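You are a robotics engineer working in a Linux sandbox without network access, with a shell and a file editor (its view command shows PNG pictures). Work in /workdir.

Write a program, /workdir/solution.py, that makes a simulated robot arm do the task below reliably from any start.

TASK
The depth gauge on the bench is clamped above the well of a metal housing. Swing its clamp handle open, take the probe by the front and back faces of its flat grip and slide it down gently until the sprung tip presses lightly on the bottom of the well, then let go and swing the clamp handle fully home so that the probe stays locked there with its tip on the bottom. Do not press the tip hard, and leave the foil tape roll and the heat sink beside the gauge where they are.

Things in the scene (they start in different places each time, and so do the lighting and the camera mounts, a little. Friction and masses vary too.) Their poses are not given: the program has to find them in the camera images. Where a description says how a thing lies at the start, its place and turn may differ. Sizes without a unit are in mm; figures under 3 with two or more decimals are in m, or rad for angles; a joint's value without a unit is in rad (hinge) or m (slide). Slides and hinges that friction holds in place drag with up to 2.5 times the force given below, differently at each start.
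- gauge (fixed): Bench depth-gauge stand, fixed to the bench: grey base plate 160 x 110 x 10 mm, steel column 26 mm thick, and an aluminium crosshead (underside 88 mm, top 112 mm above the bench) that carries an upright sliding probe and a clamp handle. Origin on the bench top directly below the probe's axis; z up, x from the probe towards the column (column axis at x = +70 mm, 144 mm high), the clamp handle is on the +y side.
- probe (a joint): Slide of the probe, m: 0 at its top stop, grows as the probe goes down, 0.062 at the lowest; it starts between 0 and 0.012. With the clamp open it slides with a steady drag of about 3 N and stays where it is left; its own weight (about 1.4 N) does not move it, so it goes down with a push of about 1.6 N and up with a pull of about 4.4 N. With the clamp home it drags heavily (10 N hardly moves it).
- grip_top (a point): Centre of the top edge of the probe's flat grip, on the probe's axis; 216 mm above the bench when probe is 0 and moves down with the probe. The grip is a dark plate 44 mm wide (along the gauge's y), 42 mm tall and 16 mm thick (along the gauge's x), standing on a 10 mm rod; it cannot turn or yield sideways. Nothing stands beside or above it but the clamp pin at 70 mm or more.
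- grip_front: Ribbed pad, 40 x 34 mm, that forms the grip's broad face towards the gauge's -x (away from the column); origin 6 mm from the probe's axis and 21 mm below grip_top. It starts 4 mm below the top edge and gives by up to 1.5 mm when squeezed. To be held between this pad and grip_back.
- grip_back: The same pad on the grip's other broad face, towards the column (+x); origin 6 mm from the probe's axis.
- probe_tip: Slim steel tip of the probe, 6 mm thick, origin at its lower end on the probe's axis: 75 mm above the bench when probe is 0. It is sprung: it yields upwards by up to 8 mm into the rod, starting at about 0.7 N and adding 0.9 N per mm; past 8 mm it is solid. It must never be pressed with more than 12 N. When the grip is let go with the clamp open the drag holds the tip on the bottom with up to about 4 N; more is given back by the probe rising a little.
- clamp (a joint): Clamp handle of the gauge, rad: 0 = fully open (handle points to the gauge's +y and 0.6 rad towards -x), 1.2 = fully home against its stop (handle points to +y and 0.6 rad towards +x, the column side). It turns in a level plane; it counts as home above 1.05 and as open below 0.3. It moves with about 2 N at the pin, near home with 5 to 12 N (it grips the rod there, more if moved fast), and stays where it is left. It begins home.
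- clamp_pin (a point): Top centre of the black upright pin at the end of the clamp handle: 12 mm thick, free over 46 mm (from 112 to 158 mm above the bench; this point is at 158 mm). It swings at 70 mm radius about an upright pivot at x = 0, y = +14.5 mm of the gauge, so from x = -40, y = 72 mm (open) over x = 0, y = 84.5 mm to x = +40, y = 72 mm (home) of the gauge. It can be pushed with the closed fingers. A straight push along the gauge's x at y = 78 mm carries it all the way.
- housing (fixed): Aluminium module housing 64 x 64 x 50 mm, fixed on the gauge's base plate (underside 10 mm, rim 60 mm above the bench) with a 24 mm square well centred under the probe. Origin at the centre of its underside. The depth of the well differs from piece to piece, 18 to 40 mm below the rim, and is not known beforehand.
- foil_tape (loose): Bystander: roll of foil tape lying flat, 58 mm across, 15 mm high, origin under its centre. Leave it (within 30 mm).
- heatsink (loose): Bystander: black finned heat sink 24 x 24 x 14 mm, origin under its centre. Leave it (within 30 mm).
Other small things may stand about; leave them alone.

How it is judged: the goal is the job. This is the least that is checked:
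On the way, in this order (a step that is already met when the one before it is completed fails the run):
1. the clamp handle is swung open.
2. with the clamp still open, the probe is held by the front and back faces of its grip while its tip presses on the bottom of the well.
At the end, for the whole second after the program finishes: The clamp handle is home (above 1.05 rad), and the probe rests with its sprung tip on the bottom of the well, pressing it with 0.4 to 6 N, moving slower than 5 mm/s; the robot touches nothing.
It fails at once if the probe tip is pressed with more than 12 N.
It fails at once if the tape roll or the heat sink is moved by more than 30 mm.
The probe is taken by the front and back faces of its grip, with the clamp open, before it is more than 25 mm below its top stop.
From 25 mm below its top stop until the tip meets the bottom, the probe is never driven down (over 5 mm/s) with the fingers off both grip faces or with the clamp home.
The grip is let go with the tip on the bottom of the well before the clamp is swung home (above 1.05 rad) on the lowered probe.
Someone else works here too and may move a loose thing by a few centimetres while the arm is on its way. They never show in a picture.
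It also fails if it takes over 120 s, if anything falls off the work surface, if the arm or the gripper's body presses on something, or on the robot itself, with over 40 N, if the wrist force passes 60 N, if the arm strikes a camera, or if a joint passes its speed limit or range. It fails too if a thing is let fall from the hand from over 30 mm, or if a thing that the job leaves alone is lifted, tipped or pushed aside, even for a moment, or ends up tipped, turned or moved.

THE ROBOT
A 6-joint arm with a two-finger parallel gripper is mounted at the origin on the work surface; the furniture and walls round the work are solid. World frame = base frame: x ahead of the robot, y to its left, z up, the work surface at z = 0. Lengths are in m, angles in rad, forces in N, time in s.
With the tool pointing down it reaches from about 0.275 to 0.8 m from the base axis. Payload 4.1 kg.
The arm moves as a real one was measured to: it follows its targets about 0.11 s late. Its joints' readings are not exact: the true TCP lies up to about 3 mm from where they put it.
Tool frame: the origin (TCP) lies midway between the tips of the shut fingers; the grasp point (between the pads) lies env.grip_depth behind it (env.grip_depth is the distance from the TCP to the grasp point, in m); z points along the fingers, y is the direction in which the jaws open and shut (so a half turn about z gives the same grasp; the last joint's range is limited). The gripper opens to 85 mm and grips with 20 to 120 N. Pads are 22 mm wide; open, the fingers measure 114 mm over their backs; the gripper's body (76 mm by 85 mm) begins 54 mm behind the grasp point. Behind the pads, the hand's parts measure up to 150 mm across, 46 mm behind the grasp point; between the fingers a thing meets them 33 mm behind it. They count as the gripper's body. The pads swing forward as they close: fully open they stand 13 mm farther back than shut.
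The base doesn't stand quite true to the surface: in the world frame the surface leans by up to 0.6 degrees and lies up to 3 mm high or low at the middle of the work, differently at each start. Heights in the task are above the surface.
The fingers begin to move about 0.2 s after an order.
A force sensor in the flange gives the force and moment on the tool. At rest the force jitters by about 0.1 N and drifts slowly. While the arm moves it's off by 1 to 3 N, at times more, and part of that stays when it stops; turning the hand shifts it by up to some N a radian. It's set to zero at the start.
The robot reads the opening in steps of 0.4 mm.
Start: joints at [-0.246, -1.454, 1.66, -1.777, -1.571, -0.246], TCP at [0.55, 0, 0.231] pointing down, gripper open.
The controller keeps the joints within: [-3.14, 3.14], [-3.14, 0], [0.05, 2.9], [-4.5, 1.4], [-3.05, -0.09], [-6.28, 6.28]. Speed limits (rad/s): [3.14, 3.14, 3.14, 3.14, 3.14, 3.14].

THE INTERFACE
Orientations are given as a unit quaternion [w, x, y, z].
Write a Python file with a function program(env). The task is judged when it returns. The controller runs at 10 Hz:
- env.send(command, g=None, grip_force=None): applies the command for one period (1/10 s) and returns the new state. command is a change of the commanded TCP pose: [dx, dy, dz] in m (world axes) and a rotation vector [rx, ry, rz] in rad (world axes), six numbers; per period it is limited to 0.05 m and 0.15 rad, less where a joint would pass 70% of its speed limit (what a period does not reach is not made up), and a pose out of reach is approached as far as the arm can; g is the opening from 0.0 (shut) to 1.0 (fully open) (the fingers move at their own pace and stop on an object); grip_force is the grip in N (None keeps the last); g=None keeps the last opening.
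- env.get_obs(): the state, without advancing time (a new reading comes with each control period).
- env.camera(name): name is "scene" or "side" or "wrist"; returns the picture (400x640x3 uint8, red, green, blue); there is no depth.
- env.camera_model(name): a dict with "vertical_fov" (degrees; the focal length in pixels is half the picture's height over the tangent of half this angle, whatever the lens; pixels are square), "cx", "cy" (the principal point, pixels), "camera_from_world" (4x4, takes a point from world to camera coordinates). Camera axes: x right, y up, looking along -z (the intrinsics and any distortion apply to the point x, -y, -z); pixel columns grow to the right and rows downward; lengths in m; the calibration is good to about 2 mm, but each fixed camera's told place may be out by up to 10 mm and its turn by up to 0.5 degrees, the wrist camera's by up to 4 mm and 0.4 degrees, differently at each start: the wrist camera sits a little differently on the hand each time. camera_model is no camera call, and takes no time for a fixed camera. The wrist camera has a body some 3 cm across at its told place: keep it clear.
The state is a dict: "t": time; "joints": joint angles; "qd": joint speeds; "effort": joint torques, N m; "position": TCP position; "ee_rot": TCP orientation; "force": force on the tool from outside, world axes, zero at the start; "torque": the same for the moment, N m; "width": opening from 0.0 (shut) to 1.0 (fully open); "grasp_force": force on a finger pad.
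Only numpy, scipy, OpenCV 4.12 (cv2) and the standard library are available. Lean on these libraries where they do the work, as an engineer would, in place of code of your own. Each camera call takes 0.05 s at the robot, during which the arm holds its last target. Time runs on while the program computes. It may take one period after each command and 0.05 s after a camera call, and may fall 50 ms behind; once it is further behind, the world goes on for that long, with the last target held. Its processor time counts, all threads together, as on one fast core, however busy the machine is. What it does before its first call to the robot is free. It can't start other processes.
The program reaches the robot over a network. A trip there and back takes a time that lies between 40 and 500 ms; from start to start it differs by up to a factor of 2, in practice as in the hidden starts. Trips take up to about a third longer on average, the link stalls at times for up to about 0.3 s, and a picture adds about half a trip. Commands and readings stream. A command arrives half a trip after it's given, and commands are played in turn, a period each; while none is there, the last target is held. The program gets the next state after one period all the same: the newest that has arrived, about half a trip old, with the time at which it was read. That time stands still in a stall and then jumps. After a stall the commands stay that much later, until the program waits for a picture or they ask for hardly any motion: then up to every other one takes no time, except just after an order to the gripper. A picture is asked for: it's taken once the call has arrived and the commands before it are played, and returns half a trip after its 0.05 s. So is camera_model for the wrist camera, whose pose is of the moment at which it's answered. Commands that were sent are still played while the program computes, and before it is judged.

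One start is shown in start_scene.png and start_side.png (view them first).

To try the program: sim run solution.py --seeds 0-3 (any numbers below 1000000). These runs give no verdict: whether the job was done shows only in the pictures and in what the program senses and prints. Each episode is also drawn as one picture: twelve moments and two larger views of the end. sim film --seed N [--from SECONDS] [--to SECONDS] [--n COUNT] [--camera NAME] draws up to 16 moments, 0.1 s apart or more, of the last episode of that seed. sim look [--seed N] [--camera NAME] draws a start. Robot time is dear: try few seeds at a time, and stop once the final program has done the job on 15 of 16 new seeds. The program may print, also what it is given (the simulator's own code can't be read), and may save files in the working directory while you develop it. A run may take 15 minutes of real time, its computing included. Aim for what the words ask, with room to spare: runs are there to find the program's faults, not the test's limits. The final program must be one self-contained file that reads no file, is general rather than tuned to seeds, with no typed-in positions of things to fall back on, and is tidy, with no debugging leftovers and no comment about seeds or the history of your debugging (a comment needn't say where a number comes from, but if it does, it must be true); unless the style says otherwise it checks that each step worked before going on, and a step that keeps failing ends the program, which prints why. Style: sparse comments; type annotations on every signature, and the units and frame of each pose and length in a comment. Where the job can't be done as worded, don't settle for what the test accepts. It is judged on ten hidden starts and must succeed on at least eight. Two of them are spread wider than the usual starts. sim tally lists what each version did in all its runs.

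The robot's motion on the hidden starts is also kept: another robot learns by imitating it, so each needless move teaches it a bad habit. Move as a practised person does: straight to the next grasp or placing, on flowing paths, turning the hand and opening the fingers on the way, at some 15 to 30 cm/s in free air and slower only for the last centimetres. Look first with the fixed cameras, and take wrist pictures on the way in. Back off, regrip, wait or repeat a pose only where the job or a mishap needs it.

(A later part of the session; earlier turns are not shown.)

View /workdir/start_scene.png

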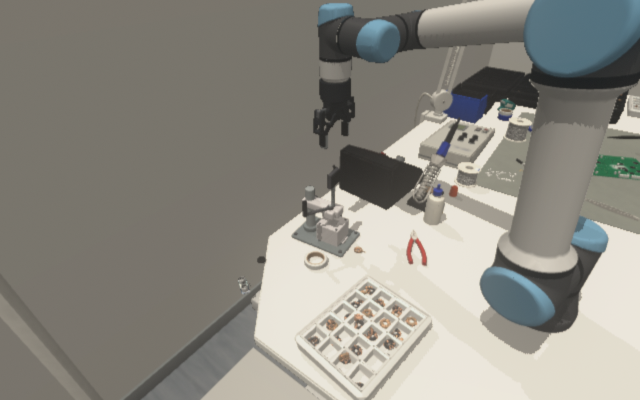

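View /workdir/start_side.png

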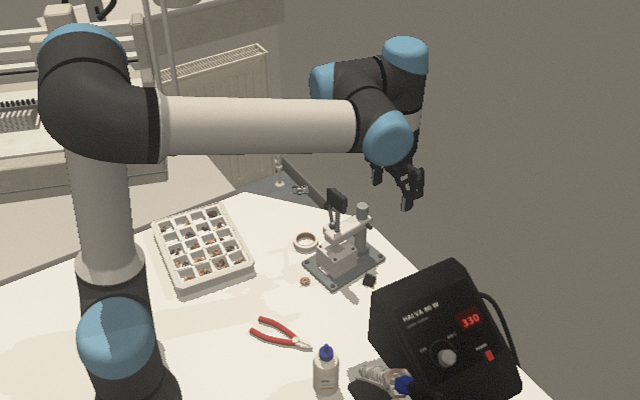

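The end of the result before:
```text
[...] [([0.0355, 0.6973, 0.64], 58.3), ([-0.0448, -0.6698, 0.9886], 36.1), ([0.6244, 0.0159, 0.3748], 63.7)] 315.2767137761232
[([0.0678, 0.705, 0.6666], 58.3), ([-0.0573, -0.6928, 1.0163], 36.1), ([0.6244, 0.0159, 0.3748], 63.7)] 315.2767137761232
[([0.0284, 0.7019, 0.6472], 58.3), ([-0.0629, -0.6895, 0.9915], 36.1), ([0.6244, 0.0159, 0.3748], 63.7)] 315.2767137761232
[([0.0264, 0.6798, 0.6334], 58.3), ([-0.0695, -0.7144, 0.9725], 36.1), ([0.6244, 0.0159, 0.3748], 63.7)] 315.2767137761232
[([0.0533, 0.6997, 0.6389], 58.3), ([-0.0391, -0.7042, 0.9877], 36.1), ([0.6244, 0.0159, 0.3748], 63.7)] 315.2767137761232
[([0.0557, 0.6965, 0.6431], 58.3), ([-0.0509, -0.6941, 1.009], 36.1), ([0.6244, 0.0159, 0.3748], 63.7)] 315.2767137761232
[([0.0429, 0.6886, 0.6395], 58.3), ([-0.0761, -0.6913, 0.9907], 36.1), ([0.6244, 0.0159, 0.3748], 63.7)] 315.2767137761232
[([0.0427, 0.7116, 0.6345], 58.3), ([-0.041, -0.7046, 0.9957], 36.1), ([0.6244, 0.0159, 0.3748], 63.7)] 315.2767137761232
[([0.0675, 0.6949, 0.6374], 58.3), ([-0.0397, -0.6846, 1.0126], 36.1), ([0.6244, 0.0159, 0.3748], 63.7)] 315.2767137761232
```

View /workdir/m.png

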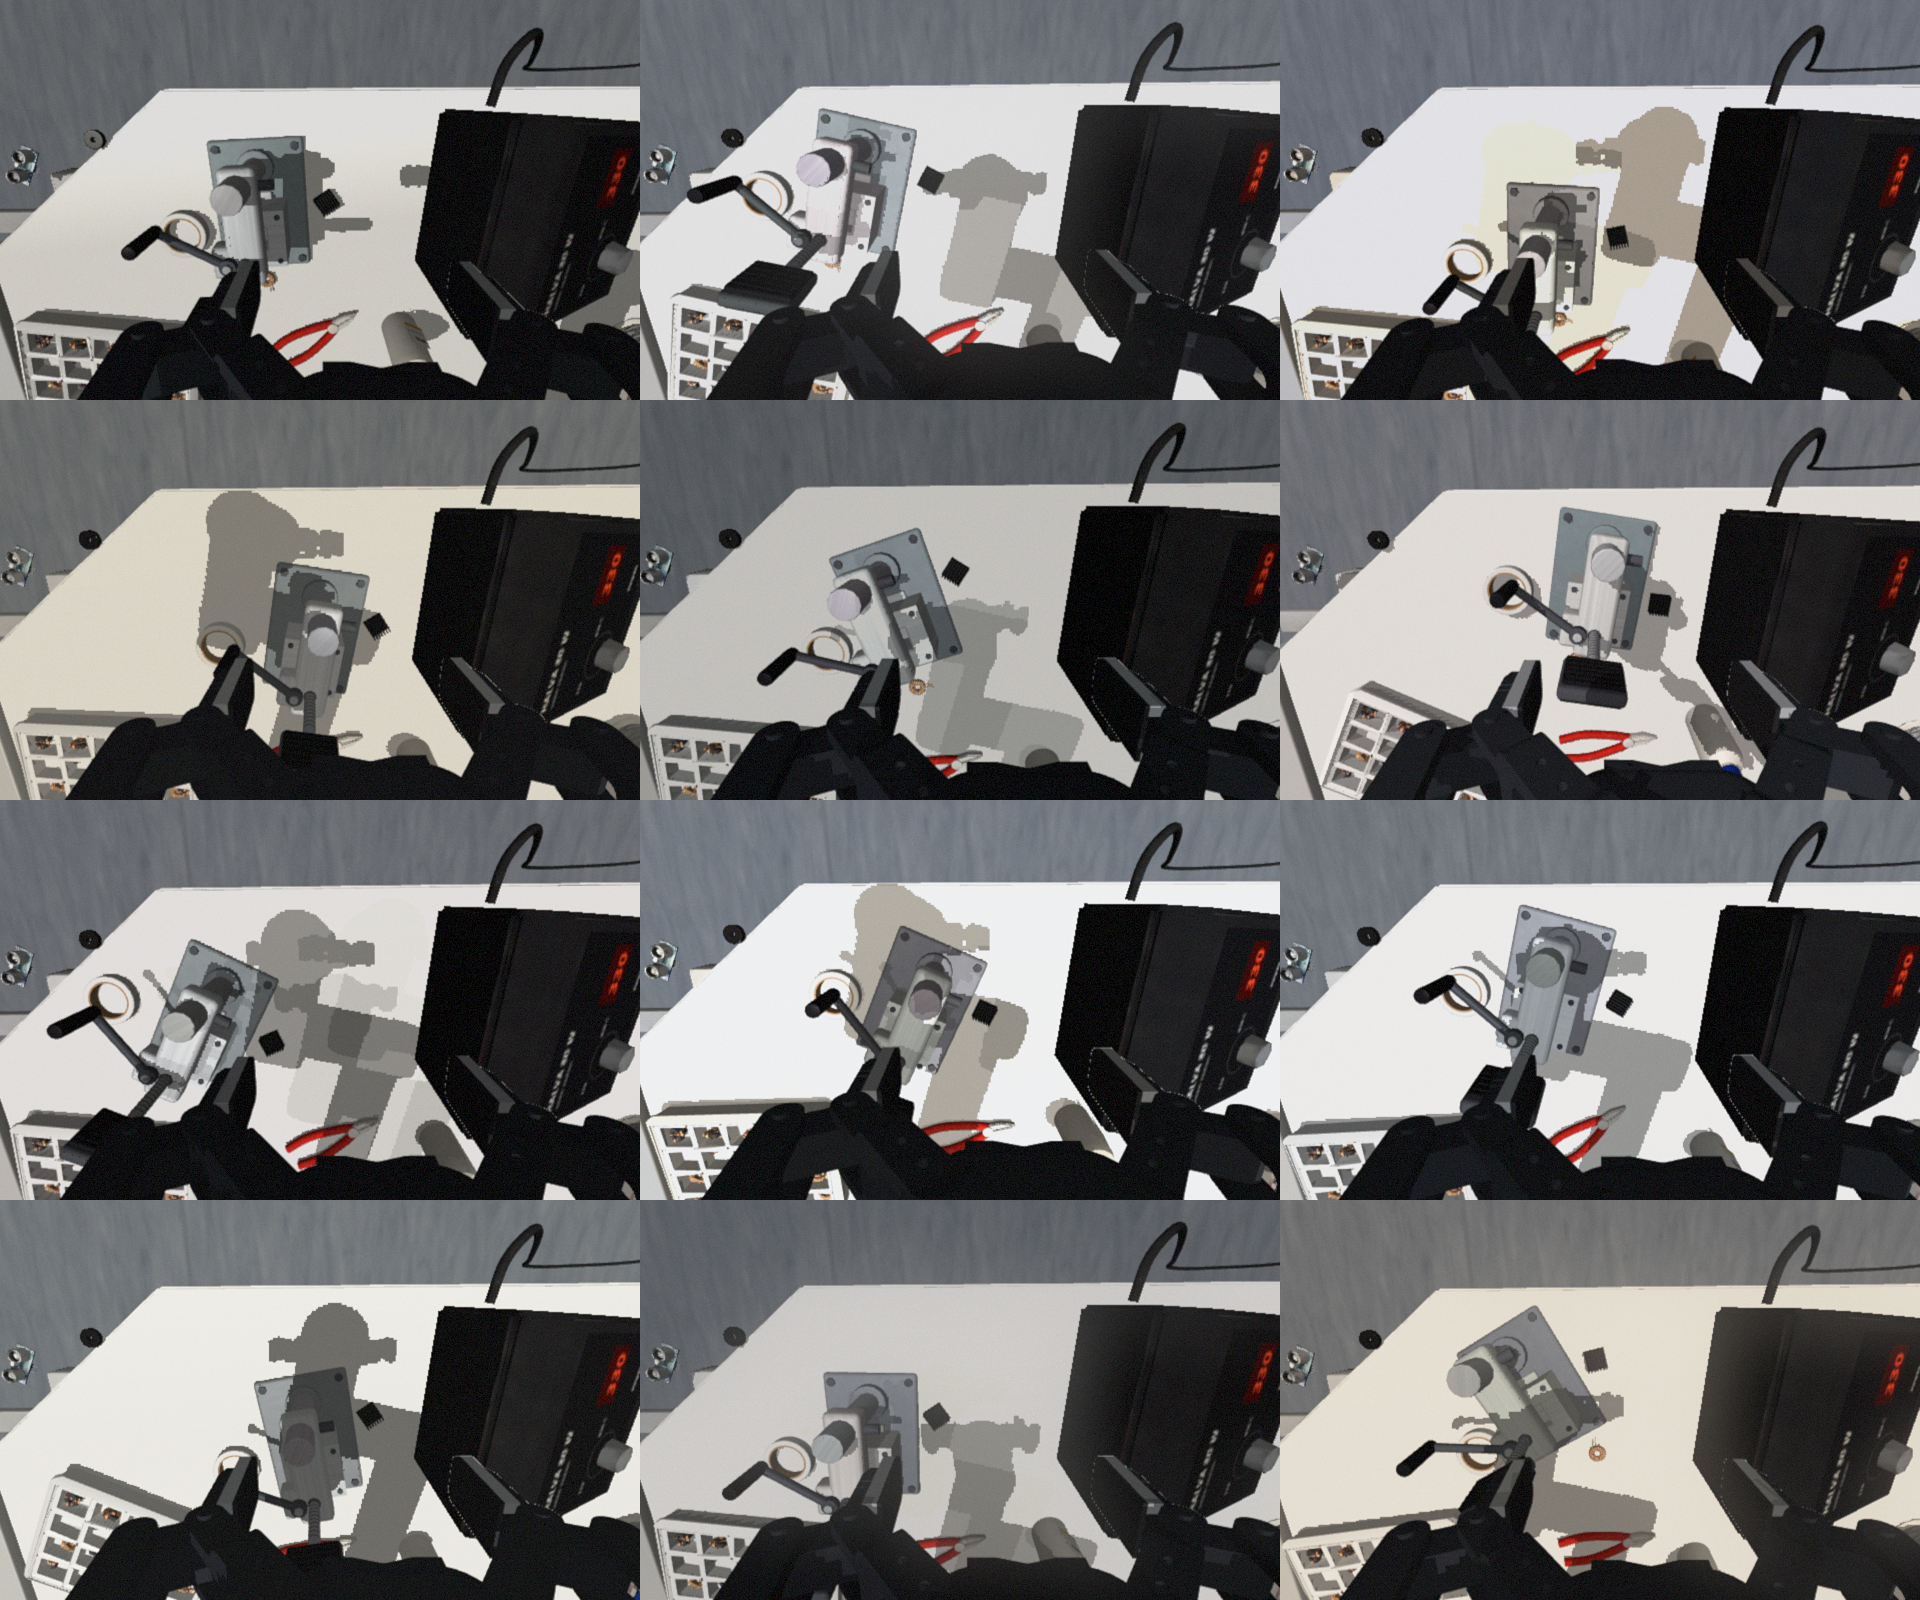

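```bash
cd /workdir; cat > dev/vision.py <<'E'
"""Set a bench depth gauge: open its clamp, lower the probe onto the bottom of the well, close the clamp.

Lengths are in m, angles in rad, forces in N and times in s unless marked otherwise.
World frame: the robot's base. Gauge frame: on the bench below the probe, x to the column, z up.
Tool frame: at the TCP, z along the fingers, y along the jaws. Camera frame: x right, y down, z ahead.
"""
from itertools import product
from typing import Any, Callable, NamedTuple

import cv2
import numpy as np
from scipy.interpolate import BSpline
from scipy.ndimage import maximum_filter
from scipy.optimize import approx_fprime
from scipy.spatial.transform import Rotation

Array = np.ndarray
State = dict[str, Any]
MM = 1e-3

# Gauge geometry: m and rad, gauge frame.
PIVOT = np.array([0.0, 14.5, 0.0]) * MM
PIN_SWING = 70 * MM
PIN_RADIUS = 6 * MM
PIN_TOP = 158 * MM
GRIP_TOP = 216 * MM
CLAMP_HOME = 1.2

# Layout of an estimate: gauge place (m, world frame), yaw and lean (rad, world frame), probe slide (m),
# clamp angle (rad), and the wrist camera's shift (m) and turn (rad) from its told pose (camera frame).
PLACE, YAW, LEAN, PROBE, CLAMP, SHIFT, TURN = slice(0, 3), 3, slice(4, 6), 6, 7, slice(8, 11), slice(11, 14)
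FIRST_SPREAD = np.array([0.01, 0.01, 0.003, 0.05, 0.006, 0.006, 0.005, 0.01] + [0.0025] * 3 + [0.004] * 3)
STAND, SLIDE, HANDLE, HAND = range(4)
DIRECTIONS = 16


class Failure(Exception):
    """A step of the job did not work."""


class Part(NamedTuple):
    body: int
    corners: Array  # convex shape: m, gauge frame with probe and clamp at 0 (tool frame for HAND)
    dark: bool  # darker than what lies behind it; other parts only hide things


class View(NamedTuple):
    shade: Array  # log brightness
    projection: Array  # 3x3, camera frame to pixels
    camera_from_world: Array  # 4x4, m
    world_from_tool: Array  # 4x4, m


class Outline(NamedTuple):
    points: Array  # m, in the frame of each point's part
    bodies: Array
    normals: Array  # outward unit normals in the picture


class Estimate(NamedTuple):
    mean: Array
    covariance: Array


def box(x: tuple[float, float], y: tuple[float, float], z: tuple[float, float], bevel: float = 0.0) -> Array:
    """Corners (m) of a box with rounded edges, from its extents in mm."""
    inner = np.array(list(product(*[(low + bevel, high - bevel) for low, high in (x, y, z)])))
    ball = np.array([step for step in product((-1, 0, 1), repeat=3) if any(step)], float)
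    ball *= bevel / np.linalg.norm(ball, axis=1, keepdims=True)
    return np.unique((inner[:, None] + ball).reshape(-1, 3), axis=0) * MM


def post(x: float, y: float, radius: float, z: tuple[float, float]) -> Array:
    """Corners (m) of an upright cylinder, from its place and sizes in mm."""
    angles = np.linspace(0, 2 * np.pi, 16, endpoint=False)
    return np.array([(x + radius * np.cos(a), y + radius * np.sin(a), h) for a in angles for h in z]) * MM


def about_z(angle: float) -> Array:
    return Rotation.from_rotvec([0.0, 0.0, angle]).as_matrix()


def handle_part(corners: Array) -> Part:
    """A part of the open handle, from corners (m) given about the pivot with the handle along y."""
    return Part(HANDLE, corners @ about_z(CLAMP_HOME / 2).T + PIVOT, True)


#PARTS
GAUGE_PARTS = [
    Part(STAND, box((-55, 105), (-55, 55), (0, 10), 3), True),  # base plate
    *[Part(STAND, post(x, y, 4.5, (10, 12)), True) for x in (-45, 95) for y in (-45, 45)],  # bolts
    *[Part(STAND, post(x, y, 3, (60, 60.5)), True) for x in (-25, 25) for y in (-25, 25)],  # housing screws
    Part(STAND, box((-32, 32), (-32, 32), (10, 60)), False),  # housing
    Part(STAND, post(70, 0, 13, (10, 144)), False),  # column
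    Part(STAND, box((-22, 90), (-17, 17), (88, 112), 3), False),  # crosshead
    Part(STAND, box((-13, 15), (0, 32), (88, 112), 3), False),  # clamp block
    Part(SLIDE, post(0, 0, 5, (118, 174)), False),  # rod
    Part(SLIDE, np.vstack([box((-6, 6), (-22, 22), (174, 216), 3), box((-8, 8), (-20, 20), (178, 212), 1)]), True),
    handle_part(post(0, 0, 7, (112, 121))),  # hub
    handle_part(box((-3.5, 3.5), (0, 70), (113.5, 120.5), 3.4)),  # bar
    handle_part(post(0, 70, 6, (112, 158))),  # pin
]
SHUT_HAND_PARTS = [
    Part(HAND, box((11, 11), (-1.2, 1.2), (-30, 0)), True),  # seam between the pads
    Part(HAND, box((-11, 11), (-7, 7), (-20, 0)), True),  # pads
    Part(HAND, box((-13.5, 13.5), (-14.5, 14.5), (-36, -18), 1), True),  # finger backs
    Part(HAND, box((-18, 18), (-75, 75), (-70, -35)), False),  # linkage
]
#END


def rigid(rotation: Array, place: Array) -> Array:
    """4x4 pose from a 3x3 rotation and a place (m)."""
    pose = np.eye(4)
    pose[:3, :3], pose[:3, 3] = rotation, place
    return pose


def apply(pose: Array, points: Array) -> Array:
    return points @ pose[:3, :3].T + pose[:3, 3]


def gauge_pose(mean: Array) -> Array:
    """Gauge frame to world frame, 4x4, m."""
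    return rigid(Rotation.from_rotvec([*mean[LEAN], 0.0]).as_matrix() @ about_z(mean[YAW]), mean[PLACE])


def make_view(picture: Array, model: dict[str, Any], state: State) -> View:
    focal = picture.shape[0] / 2 / np.tan(np.radians(model["vertical_fov"]) / 2)
    projection = np.array([[focal, 0, model["cx"]], [0, focal, model["cy"]], [0, 0, 1]])
    grey = cv2.cvtColor(picture, cv2.COLOR_RGB2GRAY).astype(np.float32)
    tool = rigid(Rotation.from_quat(state["ee_rot"], scalar_first=True).as_matrix(), state["position"])
    return View(np.log(cv2.GaussianBlur(grey, (0, 0), 0.7) + 40), projection,
                np.diag([1, -1, -1, 1]) @ model["camera_from_world"], tool)


def to_camera(view: View, mean: Array, points: Array, bodies: Array) -> Array:
    """Points of the model (m, frames of their parts) in the camera frame."""
    camera = rigid(Rotation.from_rotvec(mean[TURN]).as_matrix(), mean[SHIFT]) @ view.camera_from_world
    stand = camera @ gauge_pose(mean)
    swing = about_z(-mean[CLAMP])
    poses = np.array([stand, stand @ rigid(np.eye(3), np.array([0, 0, -mean[PROBE]])),
                      stand @ rigid(swing, PIVOT - swing @ PIVOT), camera @ view.world_from_tool])[bodies]
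    return np.einsum("nij,nj->ni", poses[:, :3, :3], points) + poses[:, :3, 3]


def to_pixels(view: View, points: Array) -> Array:
    """Pixels of points given in the camera frame (m)."""
    return points[:, :2] / points[:, 2:] * view.projection[0, 0] + view.projection[:2, 2]


def trace_outline(view: View, mean: Array, parts: list[Part], spacing: float) -> Outline:
    """Points, spacing pixels apart, on the visible silhouettes of the dark parts."""
    corners = np.vstack([part.corners for part in parts])
    owners = np.repeat(np.arange(len(parts)), [len(part.corners) for part in parts])
    bodies = np.array([part.body for part in parts])
    pixels = to_pixels(view, to_camera(view, mean, corners, bodies[owners]))
    hulls = [np.flatnonzero(owners == i)[cv2.convexHull(np.float32(pixels[owners == i]), returnPoints=False).ravel()]
             for i in range(len(parts))]
    start, end = np.concatenate(hulls), np.concatenate([np.roll(hull, -1) for hull in hulls])
    sides = pixels[end] - pixels[start]
    lengths = np.linalg.norm(sides, axis=1) + 1e-9
    normals = np.c_[sides[:, 1], -sides[:, 0]] / lengths[:, None]

    run = np.cumsum(lengths * np.array([part.dark for part in parts])[owners[start]])
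    marks = np.arange(spacing / 2, run[-1], spacing)
    side = np.searchsorted(run, marks)
    back = ((run[side] - marks) / lengths[side])[:, None]
    points = corners[end[side]] * (1 - back) + corners[start[side]] * back
    owner = owners[start[side]]
    spots = to_pixels(view, to_camera(view, mean, points, bodies[owner]))

    # Every camera looks down, so a point is hidden by the parts that cover it and reach higher.
    beyond = spots @ normals.T - np.sum(pixels[start] * normals, axis=1)
    covered = np.maximum.reduceat(beyond, np.searchsorted(owners[start], np.arange(len(parts))), axis=1) < 1.5
    tops = np.array([1 - p.corners[:, 2].min() if p.body == HAND else p.corners[:, 2].max() for p in parts])
    heights = np.where(bodies[owner] == HAND, 1 - points[:, 2], points[:, 2])
    covered[np.arange(len(owner)), owner] = False
    seen = ~np.any(covered & (tops > heights[:, None] + MM), axis=1)
    seen &= np.all((spots > 3) & (spots < np.array(view.shade.shape[::-1]) - 4), axis=1)
    return Outline(points[seen], bodies[owner][seen], normals[side][seen])


def edge_maps(view: View, slack: int) -> Array:
    """For each direction, how clearly the picture brightens that way within a window of slack pixels."""
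    size, angle = cv2.cartToPolar(cv2.Sobel(view.shade, cv2.CV_32F, 1, 0), cv2.Sobel(view.shade, cv2.CV_32F, 0, 1))
    strength = cv2.convertScaleAbs(np.clip(size / 0.8 - 0.15, 0, 1), alpha=255)
    code = cv2.convertScaleAbs(angle, alpha=240 / (2 * np.pi))
    window = np.ones((slack, slack), np.uint8)
    maps = []
    for k in range(DIRECTIONS):
        table = np.maximum(np.cos(2 * np.pi * (np.arange(256) / 240 - k / DIRECTIONS)), 0) ** 8
        maps.append(cv2.dilate(cv2.multiply(strength, cv2.LUT(code, np.uint8(255 * table)), scale=1 / 255), window))
    stack = np.array(maps, np.float32) / 255
    return stack - stack.mean(axis=0)


def match(view: View, maps: Array, mean: Array, outline: Outline, shifts: Array) -> Array:
    """How well the outline meets the edges for each shift (m, world frame) of the model."""
    points = np.float32(to_camera(view, mean, outline.points, outline.bodies) @ view.projection.T)
    moves = np.float32(shifts @ (view.projection @ view.camera_from_world[:3, :3]).T)
    u, v, depth = (np.add.outer(points[:, i], moves[:, i]) for i in range(3))
    rows, columns = view.shade.shape
    direction = np.rint(np.arctan2(*outline.normals.T[::-1]) / (2 * np.pi) * DIRECTIONS) % DIRECTIONS
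    row = np.clip(v / depth, 0, rows - 1) + np.float32(direction[:, None] * rows)
    return cv2.remap(maps.reshape(-1, columns), u / depth, row, cv2.INTER_NEAREST).mean(axis=0)


def level_grid(half_x: float, half_y: float, step: float) -> Array:
    """Level shifts (m, world frame), shaped (nx, ny, 3)."""
    xs, ys = (np.arange(-round(half / step), round(half / step) + 1) * step for half in (half_x, half_y))
    return np.stack(np.meshgrid(xs, ys, [0.0], indexing="ij"), axis=-1)[:, :, 0]


def search(views: list[View], maps: list[Array], mean: Array, parts: list[Part], grid: Array, turns: Array,
           spacing: float, disagreement: int) -> tuple[Array, float]:
    """Best gauge place and yaw round mean, and its score. The views may disagree by a few grid steps."""
    best, best_score = mean, -np.inf
    for turn in turns:
        trial = mean.copy()
        trial[YAW] += turn
        scores = []
        for view, view_maps in zip(views, maps):
            outline = trace_outline(view, trial, parts, spacing)
            outline = Outline(*(field[outline.bodies != HAND] for field in outline))
            scores.append(match(view, view_maps, trial, outline, grid.reshape(-1, 3)).reshape(grid.shape[:2]))
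        total = np.mean([0.8 * maximum_filter(s, 2 * disagreement + 1) + 0.2 * s for s in scores], axis=0)
        if total.max() > best_score:
            trial[PLACE] += grid.reshape(-1, 3)[total.argmax()]
            best, best_score = trial, float(total.max())
    return best, best_score


def gaze_point(view: View) -> Array:
    """Where the camera's axis meets the bench: m, world frame."""
    pose = np.linalg.inv(view.camera_from_world)
    return pose[:3, 3] - pose[:3, 2] * pose[2, 3] / pose[2, 2]


def find_gauge(views: list[View]) -> tuple[Array, float]:
    mean = np.zeros(len(FIRST_SPREAD))
    mean[PLACE] = np.mean([gaze_point(view) for view in views], axis=0)
    mean[PROBE], mean[CLAMP] = 6 * MM, CLAMP_HOME
    mean, s0 = search(views, [edge_maps(view, 7) for view in views], mean, GAUGE_PARTS,
                     level_grid(0.22, 0.26, 0.01), np.radians(np.arange(-180, 180, 12)), 5, 1)
    mean, s = search(views, [edge_maps(view, 3) for view in views], mean, GAUGE_PARTS,
                     level_grid(0.03, 0.03, 0.003), np.radians(np.arange(-12, 13, 3)), 3, 3)
    return mean, (s0, s)


def edge_offsets(view: View, spots: Array, normals: Array, reach: float) -> tuple[Array, Array]:
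    """Distance (pixels) along each normal to the likeliest brightening edge, and whether there is one."""
    steps = np.arange(-reach - 1, reach + 1.01, 0.5)
    lines = np.float32(spots[:, None] + steps[:, None] * normals[:, None])
    profile = cv2.remap(view.shade, lines[..., 0], lines[..., 1], cv2.INTER_CUBIC, borderMode=cv2.BORDER_REPLICATE)
    slope = np.diff(profile, axis=1)
    before, middle, after = slope[:, :-2], slope[:, 1:-1], slope[:, 2:]
    places = steps[1:-2] + 0.25
    merit = np.where((middle >= before) & (middle > after) & (middle > 0.02), np.minimum(middle, 0.08), 0)
    pick = np.arange(len(spots)), np.argmax(merit / (1 + (places / reach) ** 2), axis=1)
    curve = np.minimum(before[pick] - 2 * middle[pick] + after[pick], -1e-6)
    return places[pick[1]] + np.clip(0.25 * (before[pick] - after[pick]) / curve, -0.25, 0.25), merit[pick] > 0


def refine(view: View, start: Array, prior: Estimate, parts: list[Part]) -> tuple[Estimate, Array]:
    """Fit the model's outline to a wrist picture; also the share of each body's outline that is matched."""
    mean, prior_weight = start.copy(), np.linalg.inv(prior.covariance)
    for reach in (8, 8, 5, 3, 2, 2):
        points, bodies, normals = trace_outline(view, mean, parts, 3)

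        def across(trial: Array) -> Array:
            return np.sum(to_pixels(view, to_camera(view, trial, points, bodies)) * normals, axis=1)

        offsets, found = edge_offsets(view, to_pixels(view, to_camera(view, mean, points, bodies)), normals, reach)
        jacobian, misfit = approx_fprime(mean, across, 1e-6), offsets
        for _ in range(4):
            weights = found / (1 + (misfit / (reach / 4)) ** 2) / (reach / 2) ** 2
            weight = prior_weight + jacobian.T * weights @ jacobian
            change = np.linalg.solve(weight, jacobian.T * weights @ offsets + prior_weight @ (prior.mean - mean))
            misfit = offsets - jacobian @ change
        mean += change
    matched = np.bincount(bodies, found & (np.abs(misfit) < 1), 4) / np.maximum(np.bincount(bodies, minlength=4), 10)
    return Estimate(mean, np.linalg.inv(weight)), matched


def survey(view: View, rough: Array) -> tuple[Estimate, Array]:
    maps, mean = edge_maps(view, 3), rough.copy()
    shifts = level_grid(0.008, 0.008, 0.0005).reshape(-1, 3)
    scores = match(view, maps, mean, trace_outline(view, mean, SHUT_HAND_PARTS, 2), shifts)
    mean[SHIFT] += view.camera_from_world[:3, :3] @ shifts[scores.argmax()]
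    parts = GAUGE_PARTS + SHUT_HAND_PARTS
    mean, s = search([view], [edge_maps(view, 5)], mean, parts, level_grid(0.03, 0.03, 0.002), np.radians(np.arange(-9, 10, 3)), 4, 0)
    return refine(view, mean, Estimate(rough, np.diag(FIRST_SPREAD ** 2)), parts)
E
cat > dev/draw.py <<'E'
import cv2,numpy as np
def overlay(V,pic,view,mean,parts,box=None,s=4,allparts=False):
    if allparts: parts=[p._replace(dark=True) for p in parts]
    o=V.trace_outline(view,mean,parts,2)
    px=V.to_pixels(view,V.to_camera(view,mean,o.points,o.bodies))
    if box is None: box=(0,0,640,400)
    elif len(box)==2:
        c=(px.min(0)+px.max(0))/2; box=(int(np.clip(c[0]-box[0]/2,0,640-box[0])),int(np.clip(c[1]-box[1]/2,0,400-box[1])),*box)
    x,y,w,h=box
    lut=(255*(np.arange(256)/255)**.6).astype(np.uint8)
    im=cv2.resize(lut[pic[y:y+h,x:x+w,::-1]],None,fx=s,fy=s,interpolation=cv2.INTER_CUBIC)
    for p,b in zip(px,o.bodies):
        cv2.circle(im,tuple(np.int32(np.rint(((p-[x,y]+.5)*s-.5)*4))),4,[(0,0,255),(0,255,0),(0,200,255),(255,0,255)][b],-1,shift=2)
    return im
E
cat > dev/t1.py <<'E'
import sys,pickle,glob,time; sys.path.insert(0,'dev')
import vision as V, numpy as np, cv2
from draw import overlay
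cv2.setNumThreads(1)
np.set_printoptions(precision=4,suppress=True,linewidth=200)
ims=[]
for f in sorted(glob.glob('data/cap_*.pkl')):
    d=pickle.load(open(f,'rb')); t=time.process_time()
    vs=[V.make_view(*d[c],d['obs']) for c in ('scene','side')]
    m,s=V.find_gauge(vs); print(m[:3],round(np.degrees(m[3])),np.round(s,2),round(time.process_time()-t,2))
    ims.append(np.hstack([overlay(V,d[c][0],v,m,V.GAUGE_PARTS,(110,130),3) for c,v in zip(('scene','side'),vs)]))
print([V.gaze_point(v) for v in vs])
cv2.imwrite('m.png',np.vstack([np.hstack(ims[3*i:3*i+3]) for i in range(4)]))
E
OMP_NUM_THREADS=1 python3 dev/t1.py
```

View /workdir/m.png

```text
[0.4818 0.0945 0.    ] 6 [0.42 0.51] 0.43
[0.5005 0.1391 0.    ] -12 [0.47 0.63] 0.32
[0.4294 0.0646 0.    ] -3 [0.42 0.51] 0.32
[ 0.4465  0.0333 -0.    ] -9 [0.37 0.45] 0.32
[0.4944 0.0874 0.    ] 18 [0.42 0.55] 0.31
[0.5072 0.0239 0.    ] -9 [0.41 0.48] 0.32
[ 0.4629  0.1619 -0.    ] -27 [0.46 0.61] 0.32
[0.4784 0.0773 0.    ] -24 [0.39 0.54] 0.33
[0.4993 0.0789 0.    ] -15 [0.43 0.58] 0.32
[0.438 0.016 0.   ] 12 [0.37 0.47] 0.33
[ 0.4287  0.1282 -0.    ] -3 [0.41 0.52] 0.33
[0.5099 0.0764 0.    ] 30 [0.44 0.57] 0.33
[array([0.6263, 0.0469, 0.    ]), array([0.5535, 0.2599, 0.    ])]
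```

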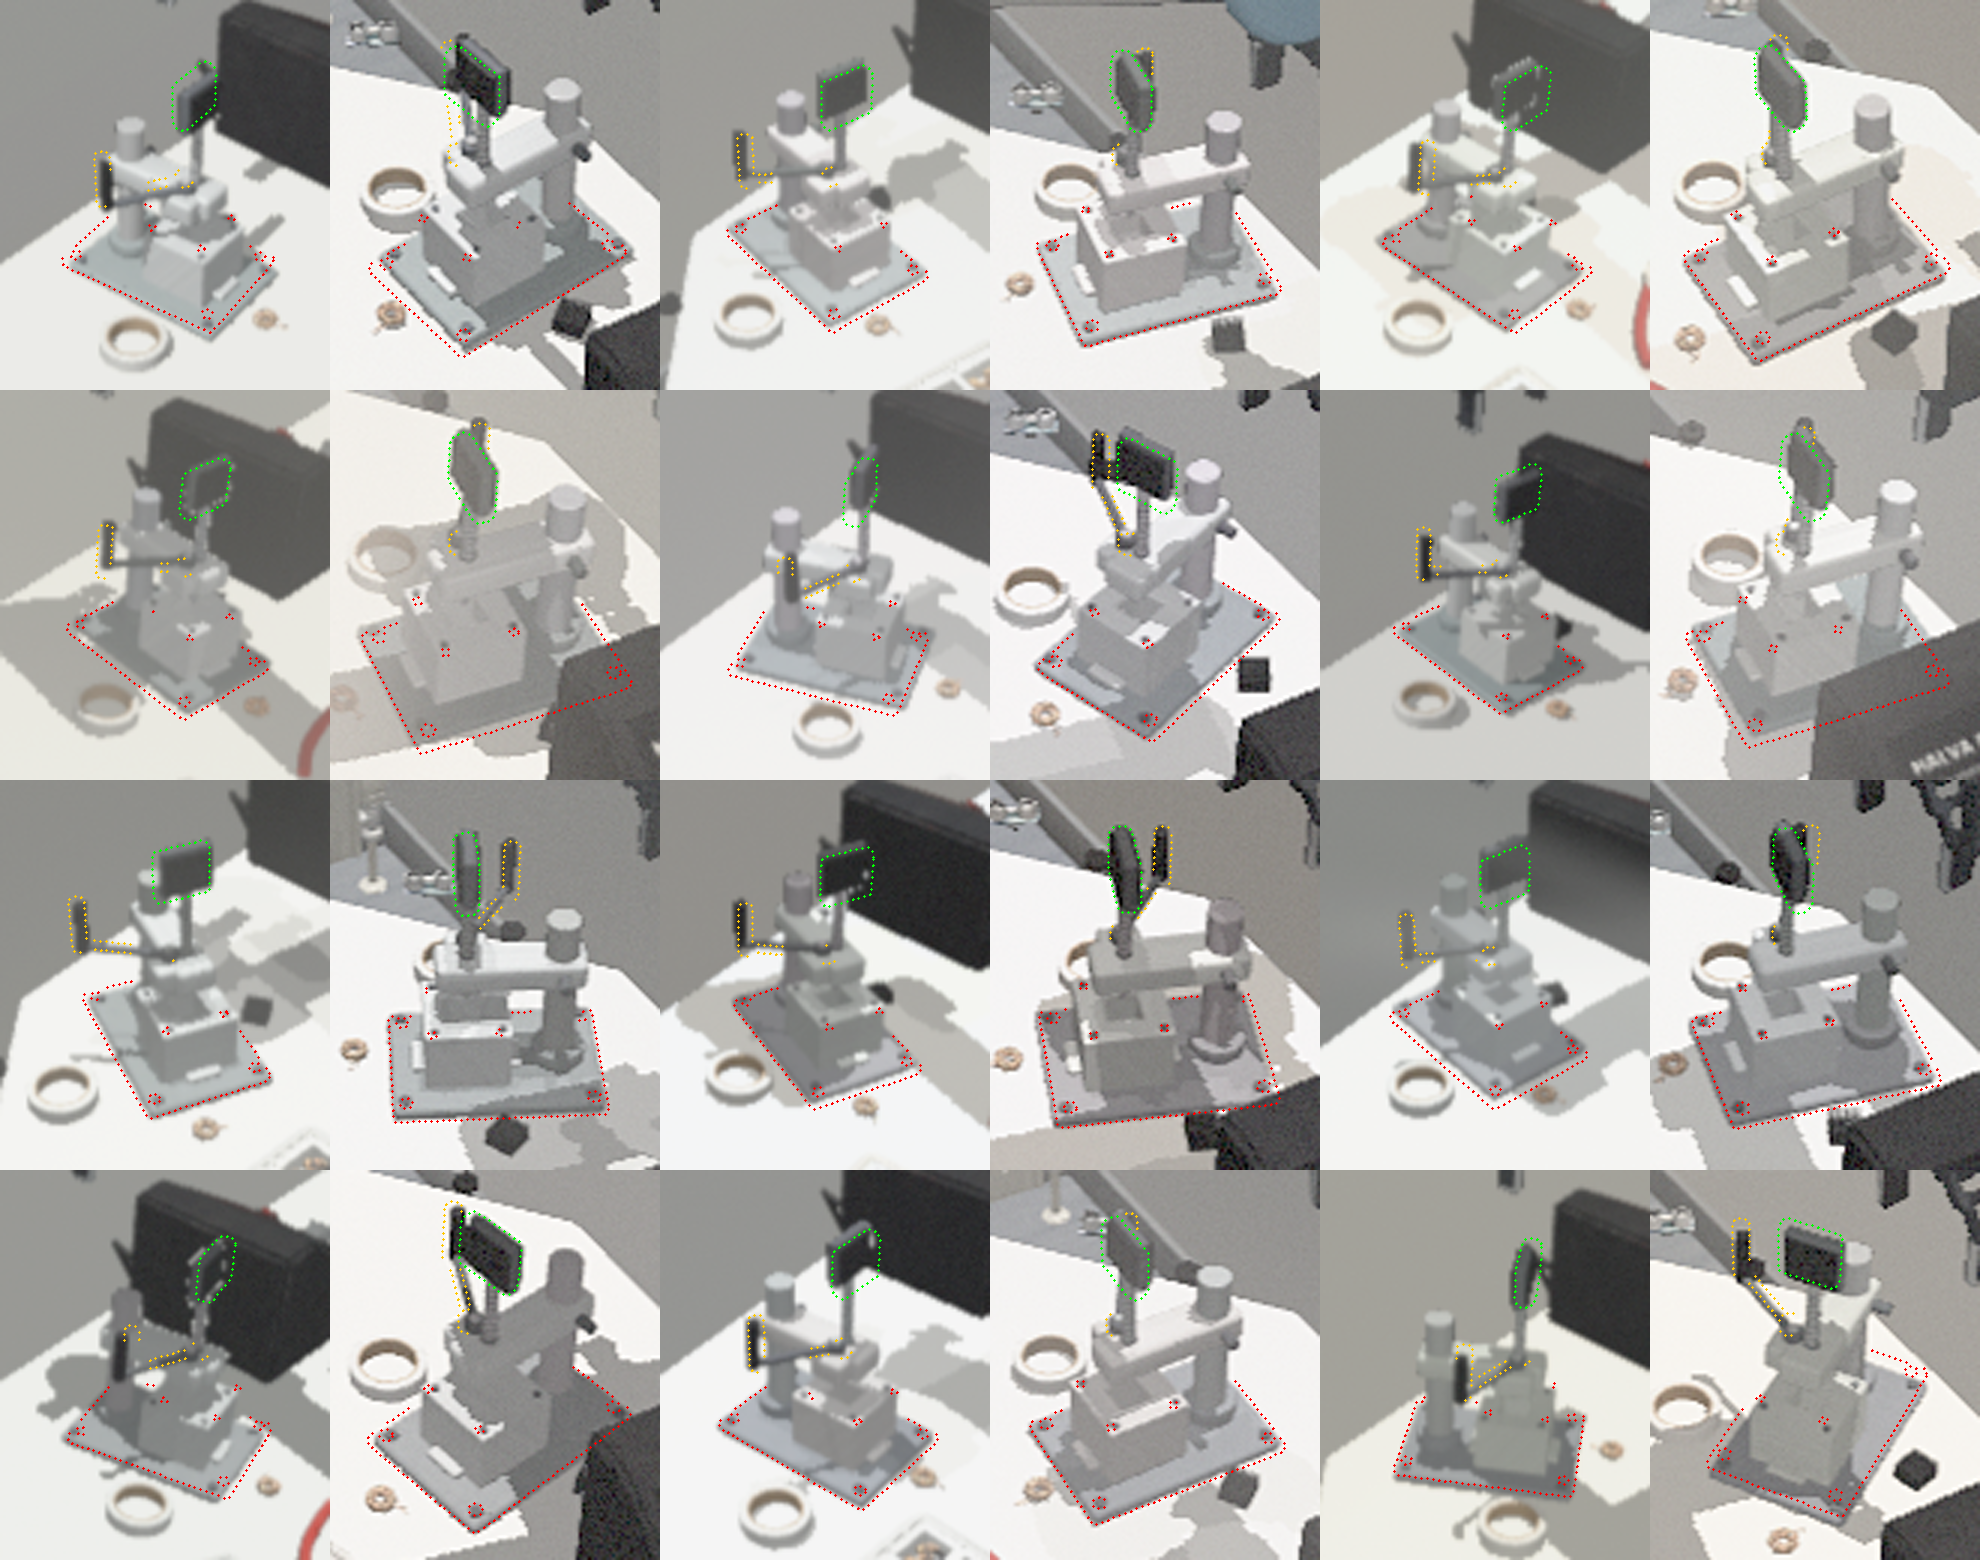

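```bash
cd /workdir; cat > dev/t2.py <<'E'
import sys,pickle,glob,time; sys.path.insert(0,'dev')
import vision as V, numpy as np, cv2
from draw import overlay
cv2.setNumThreads(1)
np.set_printoptions(precision=2,suppress=True,linewidth=200)
log,pics=pickle.load(open('data/exp1.pkl','rb'))
vs=[V.make_view(*p[2:]) for p in pics]
m,s=V.find_gauge(vs[1:3]); print(m*1e3)
t=time.process_time(); e,sh=V.survey(vs[5],m); print(e.mean*1e3,sh,time.process_time()-t, np.sqrt(np.diag(e.covariance))*1e3)
P=V.GAUGE_PARTS+V.SHUT_HAND_PARTS
cv2.imwrite('a.png',overlay(V,pics[5][2],vs[5],e.mean,P,(260,20,280,320),5,True))
e2,sh=V.refine(vs[6],e.mean,e,P); print(e2.mean*1e3,sh)
cv2.imwrite('b.png',overlay(V,pics[6][2],vs[6],e2.mean,P,(260,0,380,340),5,True))
E
OMP_NUM_THREADS=1 python3 dev/t2.py
```

View /workdir/a.png

View /workdir/b.png

```text
[ 488.51  146.16    0.    209.44    0.      0.      6.   1200.      0.      0.      0.      0.      0.      0.  ]
[ 500.76  143.3     0.56  193.77    4.1    -0.19   12.96 1200.11    2.76    3.42   -0.6    -2.61    0.02   -0.38] [0.91 1.   0.44 0.66] 0.11377098000000008 [0.94 1.05 1.63 4.38 3.3  3.49 0.79 6.14 0.57 0.59 1.73 3.23 3.32 3.89]
[ 498.52  142.92    1.95  193.61    2.64   12.5    11.16 1188.28    4.33    3.83   -0.09   -0.93  -10.32   -3.45] [0.88 0.82 0.24 0.63]
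```

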